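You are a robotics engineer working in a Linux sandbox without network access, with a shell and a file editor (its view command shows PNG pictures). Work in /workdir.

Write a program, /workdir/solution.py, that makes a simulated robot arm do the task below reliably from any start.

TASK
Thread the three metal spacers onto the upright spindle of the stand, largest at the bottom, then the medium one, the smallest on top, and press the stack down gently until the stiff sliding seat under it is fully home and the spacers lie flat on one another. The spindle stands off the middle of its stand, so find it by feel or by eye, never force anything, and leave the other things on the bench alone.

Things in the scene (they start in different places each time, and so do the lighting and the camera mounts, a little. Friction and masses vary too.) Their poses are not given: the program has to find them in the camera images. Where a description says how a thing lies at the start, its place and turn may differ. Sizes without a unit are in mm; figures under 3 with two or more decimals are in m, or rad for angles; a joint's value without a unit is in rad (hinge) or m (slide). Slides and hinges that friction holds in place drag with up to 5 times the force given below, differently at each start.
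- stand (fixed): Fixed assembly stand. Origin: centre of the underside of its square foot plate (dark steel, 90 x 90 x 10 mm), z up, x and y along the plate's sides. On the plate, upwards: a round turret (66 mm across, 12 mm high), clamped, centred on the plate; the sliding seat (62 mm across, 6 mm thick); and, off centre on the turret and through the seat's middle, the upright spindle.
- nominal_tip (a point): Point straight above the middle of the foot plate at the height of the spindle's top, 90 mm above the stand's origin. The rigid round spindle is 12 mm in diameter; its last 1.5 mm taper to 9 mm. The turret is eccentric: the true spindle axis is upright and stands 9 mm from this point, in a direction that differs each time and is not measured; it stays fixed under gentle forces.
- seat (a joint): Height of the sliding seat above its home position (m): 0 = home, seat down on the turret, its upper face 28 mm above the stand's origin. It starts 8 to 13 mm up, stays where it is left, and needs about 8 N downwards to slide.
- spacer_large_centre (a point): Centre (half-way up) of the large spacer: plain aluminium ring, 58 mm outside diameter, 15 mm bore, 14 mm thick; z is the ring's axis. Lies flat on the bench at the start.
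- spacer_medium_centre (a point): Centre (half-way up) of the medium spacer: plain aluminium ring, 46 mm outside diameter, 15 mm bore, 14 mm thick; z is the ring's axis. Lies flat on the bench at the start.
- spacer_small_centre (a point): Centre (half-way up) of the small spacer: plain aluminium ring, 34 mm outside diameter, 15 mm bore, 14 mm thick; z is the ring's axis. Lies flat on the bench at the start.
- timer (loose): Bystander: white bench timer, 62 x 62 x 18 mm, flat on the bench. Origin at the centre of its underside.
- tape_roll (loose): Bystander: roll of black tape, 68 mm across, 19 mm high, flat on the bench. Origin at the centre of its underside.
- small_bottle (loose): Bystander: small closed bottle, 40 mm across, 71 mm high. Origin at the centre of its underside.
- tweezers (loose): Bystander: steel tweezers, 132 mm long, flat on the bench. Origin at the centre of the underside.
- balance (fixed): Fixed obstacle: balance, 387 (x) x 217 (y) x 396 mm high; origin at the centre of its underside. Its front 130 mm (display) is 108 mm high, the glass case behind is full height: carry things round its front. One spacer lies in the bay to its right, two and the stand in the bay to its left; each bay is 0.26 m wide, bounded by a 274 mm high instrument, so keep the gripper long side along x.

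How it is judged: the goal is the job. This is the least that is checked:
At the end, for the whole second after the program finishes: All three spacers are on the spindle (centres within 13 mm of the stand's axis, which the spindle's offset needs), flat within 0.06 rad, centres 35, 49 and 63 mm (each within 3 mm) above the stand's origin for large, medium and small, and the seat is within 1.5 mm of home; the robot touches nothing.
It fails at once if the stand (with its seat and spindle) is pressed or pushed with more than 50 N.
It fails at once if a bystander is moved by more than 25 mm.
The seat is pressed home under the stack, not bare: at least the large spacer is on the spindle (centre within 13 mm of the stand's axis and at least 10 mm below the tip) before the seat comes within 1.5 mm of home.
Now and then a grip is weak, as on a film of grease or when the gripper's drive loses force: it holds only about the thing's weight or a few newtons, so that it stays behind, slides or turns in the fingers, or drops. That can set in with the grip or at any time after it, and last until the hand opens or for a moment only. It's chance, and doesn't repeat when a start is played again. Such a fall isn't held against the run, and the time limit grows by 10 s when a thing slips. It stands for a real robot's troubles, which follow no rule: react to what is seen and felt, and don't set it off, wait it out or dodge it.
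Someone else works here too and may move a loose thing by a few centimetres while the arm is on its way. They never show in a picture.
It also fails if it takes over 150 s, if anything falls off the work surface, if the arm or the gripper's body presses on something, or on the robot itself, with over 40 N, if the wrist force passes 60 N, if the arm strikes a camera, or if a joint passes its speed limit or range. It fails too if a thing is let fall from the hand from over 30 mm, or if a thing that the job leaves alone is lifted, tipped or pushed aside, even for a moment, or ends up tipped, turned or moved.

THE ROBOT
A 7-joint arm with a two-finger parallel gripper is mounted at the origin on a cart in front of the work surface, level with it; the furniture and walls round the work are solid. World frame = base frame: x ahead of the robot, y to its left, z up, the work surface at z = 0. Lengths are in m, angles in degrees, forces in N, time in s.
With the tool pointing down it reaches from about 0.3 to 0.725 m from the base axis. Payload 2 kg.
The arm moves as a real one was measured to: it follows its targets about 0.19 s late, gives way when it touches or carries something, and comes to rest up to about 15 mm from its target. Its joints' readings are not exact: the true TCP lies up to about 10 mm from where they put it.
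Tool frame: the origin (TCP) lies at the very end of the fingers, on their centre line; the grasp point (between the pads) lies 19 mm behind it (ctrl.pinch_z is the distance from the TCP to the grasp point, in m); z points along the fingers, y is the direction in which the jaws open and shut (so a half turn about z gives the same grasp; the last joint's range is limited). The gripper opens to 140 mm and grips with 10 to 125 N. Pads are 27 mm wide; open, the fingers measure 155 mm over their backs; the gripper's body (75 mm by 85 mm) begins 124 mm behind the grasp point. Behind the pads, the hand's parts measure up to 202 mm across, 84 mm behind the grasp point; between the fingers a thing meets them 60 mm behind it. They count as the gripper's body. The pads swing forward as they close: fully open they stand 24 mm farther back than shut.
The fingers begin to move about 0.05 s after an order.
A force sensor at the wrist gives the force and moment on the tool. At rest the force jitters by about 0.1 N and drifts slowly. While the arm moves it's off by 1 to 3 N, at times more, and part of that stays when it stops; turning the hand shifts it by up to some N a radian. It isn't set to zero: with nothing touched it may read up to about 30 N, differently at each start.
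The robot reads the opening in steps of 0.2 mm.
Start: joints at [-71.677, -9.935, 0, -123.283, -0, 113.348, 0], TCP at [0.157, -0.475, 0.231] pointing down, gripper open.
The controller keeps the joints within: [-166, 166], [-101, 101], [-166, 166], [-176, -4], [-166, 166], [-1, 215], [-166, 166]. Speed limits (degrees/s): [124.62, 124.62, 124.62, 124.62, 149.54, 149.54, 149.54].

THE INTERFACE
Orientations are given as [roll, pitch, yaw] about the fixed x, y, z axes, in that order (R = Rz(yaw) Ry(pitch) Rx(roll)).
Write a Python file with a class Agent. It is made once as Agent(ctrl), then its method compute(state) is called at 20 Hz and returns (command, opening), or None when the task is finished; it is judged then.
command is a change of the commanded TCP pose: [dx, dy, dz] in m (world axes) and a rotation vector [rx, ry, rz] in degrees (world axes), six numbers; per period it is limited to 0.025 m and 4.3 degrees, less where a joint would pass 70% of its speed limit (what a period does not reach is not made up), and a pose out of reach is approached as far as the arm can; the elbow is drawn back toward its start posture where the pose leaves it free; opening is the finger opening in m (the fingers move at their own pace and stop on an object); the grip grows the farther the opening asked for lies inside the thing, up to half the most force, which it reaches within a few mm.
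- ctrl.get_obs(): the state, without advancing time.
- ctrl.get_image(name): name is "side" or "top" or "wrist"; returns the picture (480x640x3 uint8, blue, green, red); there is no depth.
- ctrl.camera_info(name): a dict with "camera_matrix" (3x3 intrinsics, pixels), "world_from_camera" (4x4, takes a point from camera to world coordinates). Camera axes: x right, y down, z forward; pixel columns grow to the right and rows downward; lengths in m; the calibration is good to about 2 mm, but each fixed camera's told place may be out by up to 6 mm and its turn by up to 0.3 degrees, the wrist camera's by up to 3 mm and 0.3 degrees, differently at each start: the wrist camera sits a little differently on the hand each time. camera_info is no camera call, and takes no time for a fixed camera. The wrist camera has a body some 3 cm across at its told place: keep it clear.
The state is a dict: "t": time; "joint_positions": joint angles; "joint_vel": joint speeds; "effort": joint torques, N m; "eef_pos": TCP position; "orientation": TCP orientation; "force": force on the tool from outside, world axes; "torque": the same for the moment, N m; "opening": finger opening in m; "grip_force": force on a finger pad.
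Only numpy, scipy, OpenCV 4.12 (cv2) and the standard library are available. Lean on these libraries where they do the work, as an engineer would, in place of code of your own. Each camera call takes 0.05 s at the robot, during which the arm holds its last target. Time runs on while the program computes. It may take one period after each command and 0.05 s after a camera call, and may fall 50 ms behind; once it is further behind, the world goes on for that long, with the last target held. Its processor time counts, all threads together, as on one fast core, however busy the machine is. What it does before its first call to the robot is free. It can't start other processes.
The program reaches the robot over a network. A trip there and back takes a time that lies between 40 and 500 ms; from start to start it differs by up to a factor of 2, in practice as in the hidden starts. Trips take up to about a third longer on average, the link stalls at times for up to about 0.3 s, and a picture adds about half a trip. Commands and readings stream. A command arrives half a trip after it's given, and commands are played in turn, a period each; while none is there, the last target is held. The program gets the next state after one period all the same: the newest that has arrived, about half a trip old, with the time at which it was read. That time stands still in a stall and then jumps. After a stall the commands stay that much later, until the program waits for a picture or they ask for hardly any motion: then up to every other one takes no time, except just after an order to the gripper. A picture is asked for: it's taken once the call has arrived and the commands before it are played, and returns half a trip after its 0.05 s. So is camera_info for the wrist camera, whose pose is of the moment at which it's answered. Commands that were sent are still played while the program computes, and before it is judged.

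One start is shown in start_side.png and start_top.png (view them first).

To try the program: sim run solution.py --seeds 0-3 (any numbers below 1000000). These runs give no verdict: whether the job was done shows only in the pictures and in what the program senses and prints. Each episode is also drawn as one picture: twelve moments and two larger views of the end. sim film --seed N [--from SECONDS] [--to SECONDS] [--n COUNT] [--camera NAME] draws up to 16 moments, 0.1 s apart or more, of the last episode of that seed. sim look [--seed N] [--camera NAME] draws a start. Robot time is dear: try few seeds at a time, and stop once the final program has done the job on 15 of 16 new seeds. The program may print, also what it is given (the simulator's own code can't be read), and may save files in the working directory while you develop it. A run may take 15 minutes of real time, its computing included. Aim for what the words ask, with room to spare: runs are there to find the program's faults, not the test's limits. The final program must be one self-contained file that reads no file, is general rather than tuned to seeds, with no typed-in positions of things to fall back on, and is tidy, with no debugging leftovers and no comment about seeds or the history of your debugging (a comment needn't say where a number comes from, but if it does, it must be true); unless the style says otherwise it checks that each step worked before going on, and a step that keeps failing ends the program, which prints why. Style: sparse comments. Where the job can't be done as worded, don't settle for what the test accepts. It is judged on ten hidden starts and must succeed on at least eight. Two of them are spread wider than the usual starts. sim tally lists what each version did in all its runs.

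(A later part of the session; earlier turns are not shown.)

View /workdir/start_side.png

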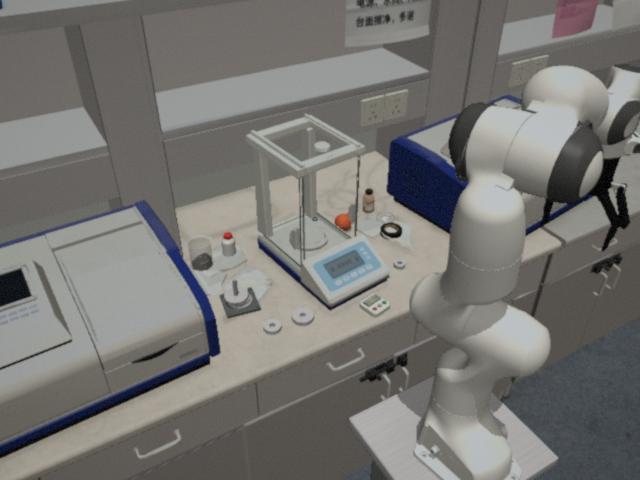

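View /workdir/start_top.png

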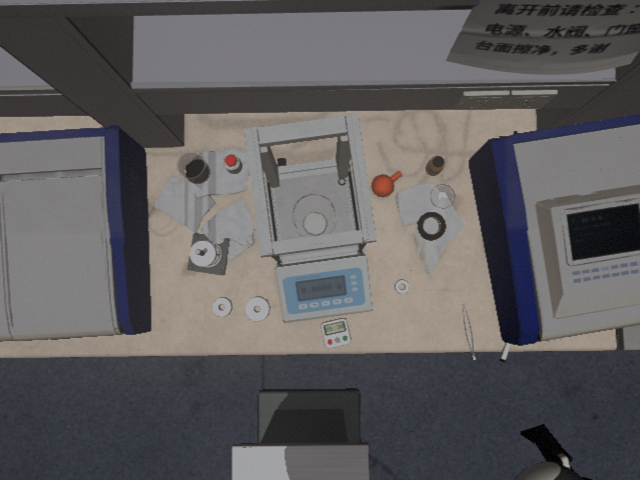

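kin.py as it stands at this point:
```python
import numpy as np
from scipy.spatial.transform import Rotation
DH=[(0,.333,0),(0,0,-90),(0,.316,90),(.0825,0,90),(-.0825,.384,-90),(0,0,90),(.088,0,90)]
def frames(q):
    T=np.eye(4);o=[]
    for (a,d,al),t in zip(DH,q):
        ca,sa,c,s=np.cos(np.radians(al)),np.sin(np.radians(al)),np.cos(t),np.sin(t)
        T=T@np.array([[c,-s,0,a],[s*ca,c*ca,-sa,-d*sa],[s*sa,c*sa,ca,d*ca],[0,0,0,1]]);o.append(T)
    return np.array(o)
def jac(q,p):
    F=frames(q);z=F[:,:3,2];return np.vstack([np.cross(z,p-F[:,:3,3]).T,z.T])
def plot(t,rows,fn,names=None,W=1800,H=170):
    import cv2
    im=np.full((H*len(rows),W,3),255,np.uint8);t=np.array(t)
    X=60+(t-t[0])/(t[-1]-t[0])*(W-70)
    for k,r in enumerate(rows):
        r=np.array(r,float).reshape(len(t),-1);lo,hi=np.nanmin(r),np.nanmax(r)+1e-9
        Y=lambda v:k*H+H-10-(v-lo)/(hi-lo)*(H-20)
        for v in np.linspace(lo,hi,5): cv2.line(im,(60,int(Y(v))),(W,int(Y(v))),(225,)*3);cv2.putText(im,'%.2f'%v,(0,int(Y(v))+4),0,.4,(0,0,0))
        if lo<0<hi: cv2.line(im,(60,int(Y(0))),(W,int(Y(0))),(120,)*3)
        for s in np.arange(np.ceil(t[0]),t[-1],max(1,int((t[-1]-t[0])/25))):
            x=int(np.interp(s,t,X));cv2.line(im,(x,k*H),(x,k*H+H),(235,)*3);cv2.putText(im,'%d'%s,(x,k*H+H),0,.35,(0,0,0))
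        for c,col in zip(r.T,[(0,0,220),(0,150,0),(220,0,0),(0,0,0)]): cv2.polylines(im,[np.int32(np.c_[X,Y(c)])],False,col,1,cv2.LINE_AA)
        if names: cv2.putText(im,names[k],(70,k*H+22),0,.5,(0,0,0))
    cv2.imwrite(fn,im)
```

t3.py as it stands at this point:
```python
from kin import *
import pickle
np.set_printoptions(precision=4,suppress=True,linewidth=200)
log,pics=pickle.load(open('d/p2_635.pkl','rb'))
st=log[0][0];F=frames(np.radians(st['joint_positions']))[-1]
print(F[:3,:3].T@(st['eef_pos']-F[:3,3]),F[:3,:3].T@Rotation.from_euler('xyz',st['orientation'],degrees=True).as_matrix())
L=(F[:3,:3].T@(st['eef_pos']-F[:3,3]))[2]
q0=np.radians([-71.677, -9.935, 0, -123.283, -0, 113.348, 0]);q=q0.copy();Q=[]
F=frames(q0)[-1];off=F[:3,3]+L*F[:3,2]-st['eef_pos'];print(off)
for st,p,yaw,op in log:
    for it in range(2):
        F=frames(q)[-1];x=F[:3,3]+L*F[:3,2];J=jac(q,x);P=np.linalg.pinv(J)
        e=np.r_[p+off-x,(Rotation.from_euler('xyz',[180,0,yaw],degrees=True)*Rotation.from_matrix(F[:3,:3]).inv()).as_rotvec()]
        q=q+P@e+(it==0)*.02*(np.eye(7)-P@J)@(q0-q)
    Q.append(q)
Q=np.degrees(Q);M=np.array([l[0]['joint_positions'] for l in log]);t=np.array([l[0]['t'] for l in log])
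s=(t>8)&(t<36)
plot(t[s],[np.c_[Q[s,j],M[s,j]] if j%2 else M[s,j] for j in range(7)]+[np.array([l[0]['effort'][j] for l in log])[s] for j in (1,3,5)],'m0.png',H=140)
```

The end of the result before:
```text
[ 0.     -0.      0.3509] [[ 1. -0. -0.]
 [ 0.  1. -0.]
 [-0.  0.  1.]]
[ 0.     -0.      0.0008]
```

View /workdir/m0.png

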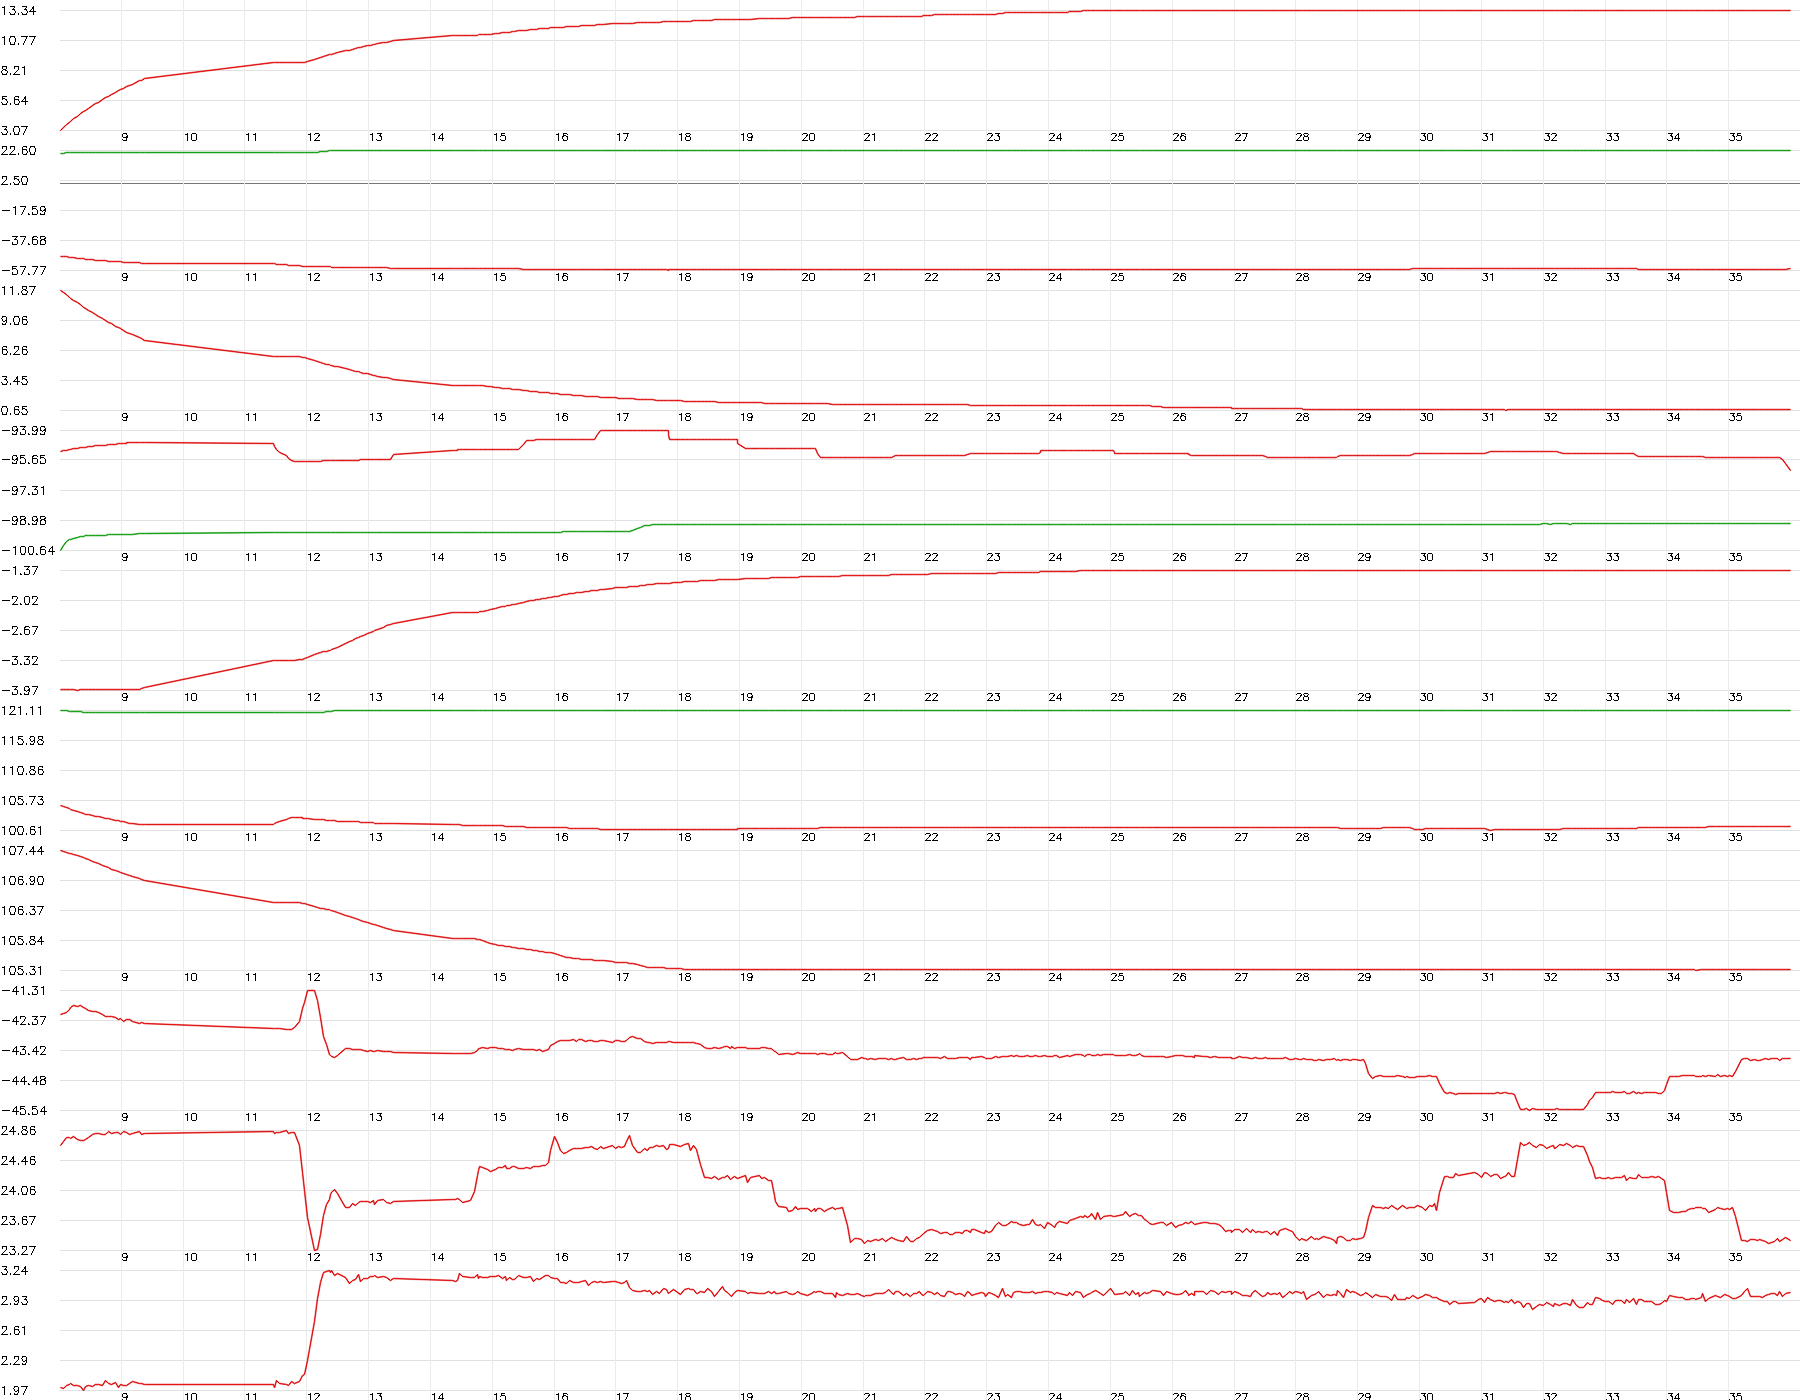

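```bash
cd /workdir; cat > t3.py <<'E'
from kin import *
import pickle
np.set_printoptions(precision=2,suppress=True,linewidth=200)
Kq=np.diag([40,30,50,25,35,25,10.]);Kx=np.diag([400,400,400,15,15,15.])
for tag in(635,692):
  log,pics=pickle.load(open('d/p2_%d.pkl'%tag,'rb'))
  last=None
  for i in range(12,len(log)-1):
    if np.any(log[i+1][1]!=log[i][1]) and np.all(log[i-10][1]==log[i][1]):
        st,p,yaw,_=log[i];q=np.radians(st['joint_positions']);J=jac(q,st['eef_pos'])
        e=np.r_[p-st['eef_pos']+[0,0,.0008],(Rotation.from_euler('xyz',[180,0,yaw],degrees=True)*Rotation.from_euler('xyz',st['orientation'],degrees=True).inv()).as_rotvec()]
        tau=J.T@Kx@e+Kq@np.linalg.pinv(J)@e;ef=np.mean([l[0]['effort'] for l in log[i-4:i+1]],0)
        if last is not None: print('%.1f'%st['t'],tau,'|',tau-last[0],ef-last[1],'|',np.degrees(q-last[2]))
        last=tau,ef,q
  print([np.percentile(np.abs([l[0]['effort'][j] for l in log if 1<abs(l[0]['joint_vel'][j])<15]),[25,50,75]) for j in(0,6)])
E
python3 t3.py
```

```text
13.4 [ 1.05 -1.33  1.76  1.79  0.96  1.47 -0.38] | [-0.04 -0.58  0.04  0.26 -0.01  1.82  0.02] [-0.01 -1.05 -0.68 -0.91  0.03  1.12  0.01] | [ 3.32  1.58 -3.73  0.06  1.4   0.31 -0.9 ]
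15.4 [ 1.07 -1.38  1.76  2.42  0.97  1.65 -0.38] | [ 0.02 -0.06  0.    0.63  0.    0.18 -0.  ] [-0.01  0.06 -0.25  0.46  0.02 -0.01 -0.  ] | [ 0.88 -0.   -1.04  0.    0.46  0.03 -0.33]
16.7 [ 1.08 -1.18  1.77  2.75  0.97  1.72 -0.38] | [ 0.01  0.2   0.    0.34  0.    0.07 -0.  ] [ 0.02  0.31 -0.16  0.27 -0.02 -0.04 -0.01] | [ 0.51  0.   -0.63  0.08  0.28  0.01 -0.22]
17.9 [ 1.08 -1.05  1.77  2.69  0.97  1.55 -0.38] | [ 0.    0.13  0.   -0.06 -0.   -0.16 -0.  ] [-0.   -0.06 -0.05  0.01 -0.   -0.1   0.03] | [ 0.27  0.26 -0.36  0.39  0.16  0.   -0.14]
19.0 [ 1.06 -1.05  1.75  2.08  0.97  1.35 -0.38] | [-0.02  0.   -0.02 -0.61  0.01 -0.2   0.01] [-0.01 -0.17 -0.05 -0.41  0.01 -0.02 -0.  ] | [ 0.21 -0.   -0.19  0.01  0.09 -0.   -0.03]
20.2 [ 1.05 -1.06  1.74  1.48  0.98  1.16 -0.37] | [-0.01 -0.01 -0.01 -0.6   0.01 -0.19  0.  ] [ 0.01 -0.22 -0.   -0.43 -0.01  0.    0.  ] | [ 0.15  0.   -0.12 -0.    0.06  0.   -0.  ]
21.5 [ 1.03 -1.06  1.72  0.88  0.98  0.96 -0.36] | [-0.02 -0.01 -0.02 -0.6   0.01 -0.19  0.01] [ 0.03 -0.18 -0.02 -0.39  0.    0.01  0.01] | [ 0.1   0.   -0.07 -0.    0.03 -0.   -0.  ]
22.6 [ 1.02 -1.06  1.67  1.03  1.    1.01 -0.3 ] | [-0.02 -0.   -0.05  0.15  0.01  0.05  0.06] [-0.04  0.03 -0.02  0.09 -0.   -0.02  0.07] | [ 0.2  -0.   -0.04  0.    0.03 -0.   -0.  ]
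23.8 [ 1.01 -1.07  1.62  1.18  1.01  1.06 -0.24] | [-0.   -0.   -0.04  0.15  0.01  0.05  0.06] [0.01 0.06 0.01 0.12 0.01 0.02 0.06] | [ 0.18  0.   -0.02 -0.    0.03 -0.    0.  ]
25.0 [ 1.01 -1.06  1.58  1.34  1.02  1.11 -0.17] | [-0.01  0.   -0.05  0.15  0.01  0.05  0.06] [-0.05  0.04 -0.01  0.11  0.01  0.    0.09] | [ 0.17 -0.   -0.02 -0.    0.03  0.    0.  ]
26.3 [ 0.99 -1.07  1.62  1.19  1.03  1.06 -0.25] | [-0.02 -0.01  0.05 -0.15  0.01 -0.05 -0.08] [-0.08 -0.05  0.   -0.12 -0.01 -0.01 -0.08] | [ 0.    0.   -0.16 -0.    0.01 -0.    0.  ]
27.5 [ 0.91 -1.08  1.6   1.04  1.03  1.02 -0.32] | [-0.08 -0.   -0.02 -0.15 -0.   -0.05 -0.07] [-0.18 -0.08 -0.02 -0.09 -0.02 -0.   -0.07] | [ 0.    0.   -0.14  0.    0.   -0.   -0.  ]
28.6 [ 0.81 -1.08  1.56  0.89  1.02  0.97 -0.38] | [-0.1  -0.   -0.04 -0.15 -0.01 -0.05 -0.07] [-0.2  -0.05 -0.01 -0.1   0.01 -0.02 -0.06] | [ 0.    0.   -0.13  0.    0.    0.    0.  ]
29.8 [ 0.81 -1.66  1.57  1.31  1.02  0.93 -0.38] | [ 0.   -0.59  0.    0.41 -0.   -0.04 -0.  ] [-0.02 -0.6   0.01  0.42 -0.01 -0.04  0.  ] | [-0.  0.  0.  0.  0.  0. -0.]
31.1 [ 0.81 -2.25  1.57  1.72  1.02  0.89 -0.39] | [ 0.   -0.59  0.    0.42 -0.   -0.04 -0.  ] [-0.02 -0.59 -0.01  0.44 -0.   -0.03  0.01] | [-0. -0.  0. -0. -0. -0. -0.]
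32.2 [ 0.81 -2.81  1.57  2.1   1.02  0.83 -0.39] | [-0.   -0.55  0.    0.38 -0.   -0.06 -0.  ] [-0.02 -0.56  0.04  0.36 -0.01 -0.03 -0.04] | [ 0.   -0.   -0.    0.01  0.    0.    0.  ]
33.5 [ 0.81 -2.22  1.57  1.68  1.02  0.87 -0.39] | [-0.    0.58 -0.   -0.41  0.    0.04  0.  ] [ 0.01  0.59 -0.03 -0.41 -0.01  0.04  0.02] | [ 0.  0.  0. -0. -0. -0. -0.]
34.6 [ 0.81 -1.63  1.57  1.27  1.02  0.91 -0.38] | [ 0.    0.59 -0.   -0.42  0.    0.04  0.  ] [ 0.03  0.58 -0.   -0.4   0.01  0.03 -0.  ] | [-0. -0. -0.  0. -0. -0.  0.]
35.8 [ 0.81 -1.05  1.56  0.85  1.02  0.95 -0.38] | [-0.    0.59 -0.   -0.41  0.    0.04  0.  ] [-0.02  0.6   0.02 -0.44  0.02  0.04  0.01] | [ 0.  0.  0. -0.  0. -0. -0.]
38.8 [ 1.11 -2.02  1.25  0.34  1.43  0.89  0.35] | [ 0.3  -0.97 -0.31 -0.51  0.41 -0.06  0.73] [ 0.58  8.58 -0.02 -1.23 -0.03  0.12  0.77] | [  5.25 -16.96   1.62 -23.04   0.18   5.59   5.32]
49.3 [ 0.81 -1.08  1.04  1.01  1.11  1.23  0.35] | [-0.29  0.93 -0.21  0.67 -0.31  0.34  0.  ] [-0.01  0.1  -0.29 -1.31 -0.09  0.03 -0.01] | [ 1.27  5.18 -1.28 -4.24  0.07  9.68  0.07]
[array([0.69, 0.98, 1.1 ]), array([0.38, 0.4 , 0.42])]
14.3 [ 1.08 -1.46  1.74  1.73  0.78  1.46 -0.37] | [-0.12 -0.7  -0.05  0.06 -0.06  1.76  0.02] [-0.   -1.07 -1.05 -0.84  0.03  1.09 -0.01] | [ 2.91  1.46 -3.79  0.1   2.17  0.29 -1.17]
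16.8 [ 1.12 -1.52  1.76  2.42  0.79  1.63 -0.37] | [ 0.04 -0.05  0.02  0.69  0.01  0.17 -0.  ] [-0.01  0.09 -0.32  0.51 -0.02 -0.01  0.01] | [ 0.72  0.   -1.01  0.    0.61  0.02 -0.37]
18.0 [ 1.17 -1.19  1.79  2.72  0.81  1.64 -0.37] | [ 0.05  0.33  0.03  0.3   0.01  0.01 -0.  ] [ 0.06  0.44 -0.14  0.24  0.   -0.11  0.01] | [ 0.35 -0.   -0.53  0.1   0.32  0.   -0.22]
19.1 [ 1.16 -1.05  1.78  2.65  0.8   1.39 -0.37] | [-0.01  0.14 -0.02 -0.08 -0.   -0.25 -0.  ] [-0.01 -0.11 -0.1   0.03  0.02 -0.15 -0.  ] | [ 0.2   0.33 -0.3   0.5   0.18 -0.   -0.14]
20.4 [ 1.1  -1.06  1.72  1.98  0.8   1.21 -0.36] | [-0.07 -0.02 -0.06 -0.67 -0.01 -0.18  0.01] [-0.07 -0.19 -0.08 -0.44 -0.01  0.03  0.01] | [ 0.18  0.   -0.17  0.02  0.11  0.   -0.03]
21.5 [ 1.06 -1.11  1.68  1.35  0.8   1.06 -0.35] | [-0.04 -0.05 -0.04 -0.63 -0.   -0.16  0.01] [-0.02 -0.22 -0.05 -0.46 -0.02  0.02  0.02] | [ 0.11 -0.   -0.08  0.    0.05 -0.   -0.  ]
22.8 [ 1.04 -1.15  1.67  0.72  0.81  0.9  -0.34] | [-0.01 -0.04 -0.01 -0.63  0.01 -0.16  0.01] [ 0.03 -0.25  0.   -0.46  0.01  0.05 -0.02] | [ 0.08 -0.   -0.05  0.    0.03  0.   -0.  ]
23.9 [ 1.02 -1.14  1.61  0.89  0.82  0.94 -0.28] | [-0.03  0.01 -0.06  0.17  0.01  0.04  0.06] [-0.04  0.08  0.    0.13  0.01 -0.02  0.08] | [ 0.18  0.   -0.03 -0.    0.03 -0.    0.  ]
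25.1 [ 1.03 -1.13  1.58  1.06  0.84  0.98 -0.22] | [ 0.01  0.01 -0.03  0.17  0.02  0.04  0.06] [-0.02  0.06 -0.    0.12 -0.   -0.02  0.06] | [ 0.16  0.   -0.02  0.    0.03  0.    0.  ]
26.2 [ 1.   -1.12  1.52  1.24  0.85  1.03 -0.16] | [-0.02  0.01 -0.06  0.18  0.01  0.04  0.06] [-0.05  0.05 -0.05  0.12 -0.01  0.    0.06] | [ 0.16  0.   -0.01 -0.    0.02 -0.    0.  ]
27.5 [ 1.   -1.14  1.61  1.07  0.89  0.99 -0.23] | [-0.   -0.02  0.09 -0.17  0.04 -0.04 -0.07] [-0.08 -0.08  0.04 -0.11  0.01  0.04 -0.06] | [ 0.   -0.   -0.16  0.    0.02  0.    0.  ]
28.7 [ 0.9  -1.16  1.59  0.9   0.89  0.95 -0.3 ] | [-0.1  -0.02 -0.01 -0.17  0.01 -0.04 -0.06] [-0.24 -0.05 -0.04 -0.12  0.01 -0.02 -0.06] | [-0.   -0.   -0.13 -0.    0.01 -0.   -0.  ]
29.9 [ 0.79 -1.17  1.58  0.73  0.9   0.91 -0.36] | [-0.11 -0.02 -0.02 -0.17  0.01 -0.04 -0.06] [-0.22 -0.1  -0.02 -0.11 -0.02  0.01 -0.07] | [ 0.    0.   -0.13  0.    0.   -0.    0.  ]
31.0 [ 0.79 -1.79  1.58  1.17  0.9   0.87 -0.36] | [ 0.   -0.62  0.    0.44 -0.   -0.04 -0.  ] [-0.03 -0.62  0.    0.42 -0.04 -0.03 -0.02] | [-0.  0. -0. -0. -0.  0. -0.]
32.3 [ 0.79 -2.41  1.58  1.6   0.9   0.83 -0.36] | [-0.   -0.62  0.    0.43 -0.   -0.04 -0.  ] [-0.   -0.6   0.    0.45  0.02 -0.03  0.03] | [ 0. -0.  0.  0. -0. -0.  0.]
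33.5 [ 0.79 -3.03  1.58  2.04  0.9   0.8  -0.36] | [ 0.   -0.62  0.    0.44 -0.   -0.04 -0.  ] [-0.01 -0.63  0.01  0.44 -0.   -0.03 -0.02] | [-0.  0.  0.  0.  0.  0. -0.]
34.7 [ 0.79 -2.41  1.58  1.6   0.9   0.83 -0.36] | [ 0.    0.62 -0.   -0.43  0.    0.04  0.  ] [-0.01  0.6   0.01 -0.44  0.    0.04  0.01] | [-0.  0. -0. -0.  0. -0.  0.]
36.0 [ 0.79 -1.79  1.58  1.16  0.9   0.87 -0.36] | [ 0.    0.62 -0.   -0.44  0.    0.04  0.  ] [ 0.    0.64 -0.02 -0.43 -0.01  0.03 -0.  ] | [-0. -0. -0.  0. -0.  0.  0.]
37.2 [ 0.79 -1.17  1.58  0.73  0.9   0.91 -0.36] | [-0.    0.62 -0.   -0.44  0.    0.04  0.  ] [ 0.02  0.61  0.02 -0.43  0.01  0.02  0.  ] | [ 0. -0. -0. -0.  0. -0. -0.]
40.0 [ 1.34 -1.89  1.39  0.4   1.55  0.94  0.34] | [ 0.55 -0.72 -0.18 -0.33  0.64  0.03  0.7 ] [ 0.57 17.59  0.09 -1.99 -0.08  0.16  0.74] | [  1.73 -33.33   0.02 -47.58   0.35  13.7    0.37]
52.3 [ 0.89 -1.01  1.06  0.97  1.16  1.22  0.36] | [-0.45  0.88 -0.34  0.57 -0.39  0.28  0.02] [ 0.04 -0.1  -0.53 -1.51 -0.15  0.02  0.02] | [ 0.06  5.63  0.   -4.2   0.01 10.11  0.12]
[array([0.63, 0.98, 1.07]), array([0.38, 0.4 , 0.42])]
```

```bash
cd /workdir; sed -i 's/tau=J.T@Kx@e+Kq@np.linalg.pinv(J)@e;/Jf=jac(q,st["eef_pos"]+[0,0,.244]);tau=(Jf.T@Kx@Jf+Kq)@np.linalg.pinv(J)@e;/' t3.py; python3 t3.py | sed -n '1,6p;13,16p;20,21p'
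cat vis.py kin.py > probe.py; cat >> probe.py <<'E'

import pickle,time
Kq=np.diag([40,30,50,25,35,25,10.]);Kx=np.diag([400,400,400,15,15,15.])
class Agent:
    def __init__(s,c):
        s.c=c; s.g=s.run(); s.log=[]; s.op=0.08; s.amp=0; s.half=1; s.d=np.zeros(6); s.k=0
    def compute(s,st):
        s.st=st
        r=next(s.g,None)
        s.log.append((st,s.p.copy(),s.yaw,s.amp))
        if r is None: pickle.dump(s.log,open('/workdir/d/p3.pkl','wb'));return
        q=np.radians(st['joint_positions']);J=jac(q,st['eef_pos']);Jf=jac(q,st["eef_pos"]+[0,0,.244])
        s.k+=1
        d=J@np.linalg.solve(Jf.T@Kx@Jf+Kq,np.array([1.05,1.05,1.05,1.05,.8,.6,.38])*s.sg)*s.amp*(-1)**(s.k//s.half)
        if s.k%200==0: print(d)
        c=d-s.d;s.d=d;c[3:]=np.degrees(c[3:])
        return r[0]+c,r[1]
    def go(s,p,yaw,T,wait=0):
        p0,y0=s.p.copy(),s.yaw;n=int(T*20)
        for i in range(1,n+1):
            u=(1-np.cos(np.pi*i/n))/2
            q=p0+(np.array(p)-p0)*u;y=y0+(yaw-y0)*u
            c=np.r_[q-s.p,0,0,y-s.yaw];s.p,s.yaw=q,y
            yield c,s.op
        for i in range(int(wait*20)): yield np.zeros(6),s.op
    def run(s):
        s.p=s.st['eef_pos'].copy();s.yaw=s.st['orientation'][2]; s.sg=np.array([1,1,1,1,-1,-1,1])
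        yield from s.go([.36,-.3,.23],-90,1.5)
        yield from s.go([.38,.2,.16],-90,2.5)
        yield from s.go([.6,.21,.15],-90,1.5,1)
        for s.amp,s.half in((1,1),(1.6,1),(1,2),(1.4,2)):
            yield from s.go(s.p,-90,.1,1.5)
            for d in ([.003,0,0],[-.003,0.003,0],[0,-.003,-.02],[0,0,.02]):
                yield from s.go(s.p+d,-90,.3,1.7)
        s.amp=0
        yield from s.go(s.p,-90,.1,1.5)
E
sim run probe.py --seeds 2
cat > t4.py <<'E'
from kin import *
import pickle
log=pickle.load(open('d/p3.pkl','rb'))[125:]
t=[l[0]['t'] for l in log];g=lambda k:np.array([l[0][k] for l in log]);P=np.array([l[1] for l in log])*1000;X=g('eef_pos')*1000
R=(Rotation.from_euler('xyz',g('orientation'),degrees=True)*Rotation.from_euler('xyz',[180,0,-90],degrees=True).inv()).as_rotvec(degrees=True)
plot(t,[np.c_[P[:,i],X[:,i]] for i in range(3)]+[R,g('force')-g('force')[0],g('effort')[:,[0,4,6]],g('effort')[:,[1,3,5]]-g('effort')[0,[1,3,5]],[l[3] for l in log]],'m0.png')
E
python3 t4.py
```

View /workdir/m0.png

```text
13.4 [ 0.12 -0.82  0.75  0.89  0.56  0.73 -0.38] | [-0.08 -0.21 -0.02 -0.71 -0.01  1.17  0.02] [-0.01 -1.05 -0.68 -0.91  0.03  1.12  0.01] | [ 3.32  1.58 -3.73  0.06  1.4   0.31 -0.9 ]
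15.4 [ 0.14 -0.69  0.75  1.32  0.56  0.73 -0.39] | [ 0.01  0.13 -0.    0.44 -0.   -0.   -0.  ] [-0.01  0.06 -0.25  0.46  0.02 -0.01 -0.  ] | [ 0.88 -0.   -1.04  0.    0.46  0.03 -0.33]
16.7 [ 0.15 -0.35  0.75  1.56  0.56  0.69 -0.39] | [ 0.01  0.34  0.    0.23 -0.   -0.04 -0.  ] [ 0.02  0.31 -0.16  0.27 -0.02 -0.04 -0.01] | [ 0.51  0.   -0.63  0.08  0.28  0.01 -0.22]
17.9 [ 0.16 -0.25  0.76  1.58  0.56  0.58 -0.39] | [ 0.01  0.1   0.01  0.02 -0.   -0.11 -0.  ] [-0.   -0.06 -0.05  0.01 -0.   -0.1   0.03] | [ 0.27  0.26 -0.36  0.39  0.16  0.   -0.14]
19.0 [ 0.14 -0.44  0.75  1.16  0.56  0.57 -0.38] | [-0.02 -0.19 -0.01 -0.42  0.01 -0.01  0.01] [-0.01 -0.17 -0.05 -0.41  0.01 -0.02 -0.  ] | [ 0.21 -0.   -0.19  0.01  0.09 -0.   -0.03]
20.2 [ 0.13 -0.63  0.74  0.75  0.57  0.57 -0.37] | [-0.01 -0.2  -0.01 -0.41  0.01 -0.    0.01] [ 0.01 -0.22 -0.   -0.43 -0.01  0.    0.  ] | [ 0.15  0.   -0.12 -0.    0.06  0.   -0.  ]
28.6 [-0.22 -0.84  0.49  0.34  0.65  0.57 -0.38] | [-0.16 -0.05 -0.08 -0.1   0.02  0.   -0.07] [-0.2  -0.05 -0.01 -0.1   0.01 -0.02 -0.06] | [ 0.    0.   -0.13  0.    0.    0.    0.  ]
29.8 [-0.22 -1.42  0.49  0.76  0.65  0.53 -0.38] | [ 0.   -0.59  0.    0.42 -0.   -0.04 -0.  ] [-0.02 -0.6   0.01  0.42 -0.01 -0.04  0.  ] | [-0.  0.  0.  0.  0.  0. -0.]
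31.1 [-0.22 -2.01  0.49  1.17  0.65  0.49 -0.39] | [ 0.   -0.59  0.    0.42 -0.   -0.04 -0.  ] [-0.02 -0.59 -0.01  0.44 -0.   -0.03  0.01] | [-0. -0.  0. -0. -0. -0. -0.]
32.2 [-0.22 -2.57  0.49  1.56  0.65  0.44 -0.39] | [-0.   -0.56  0.    0.39 -0.   -0.05 -0.  ] [-0.02 -0.56  0.04  0.36 -0.01 -0.03 -0.04] | [ 0.   -0.   -0.    0.01  0.    0.    0.  ]
38.8 [ 0.42 -2.15  0.52 -0.16  0.93  0.72  0.36] | [ 0.65 -1.34  0.03 -0.48  0.28  0.17  0.74] [ 0.58  8.58 -0.02 -1.23 -0.03  0.12  0.77] | [  5.25 -16.96   1.62 -23.04   0.18   5.59   5.32]
49.3 [ 0.27 -0.71  0.41  0.16  0.79  0.73  0.35] | [-0.16  1.45 -0.11  0.32 -0.14  0.   -0.01] [-0.01  0.1  -0.29 -1.31 -0.09  0.03 -0.01] | [ 1.27  5.18 -1.28 -4.24  0.07  9.68  0.07]
seed 2: ran (48.18 s)
  peaks (forces smoothed over 0.04 s; joint_speed as a share of its limit): {'wrist_N': 1.54, 'joint_speed': 0.32}
  printed:
    [ 0.00239662  0.00115156 -0.00040792 -0.0186302   0.00730209 -0.00819087]
    [ 0.00349524  0.0021393  -0.00062839 -0.0286072   0.01438936 -0.00718906]
    [ 0.00185443  0.0018411  -0.0002894  -0.01562056  0.01065224  0.00324141]
    [ 0.00248195  0.00254962 -0.00037688 -0.02221055  0.01494454  0.00621136]
seed 2 drawn, picture: /workdir/pics/film_15_2.png
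1 run
```

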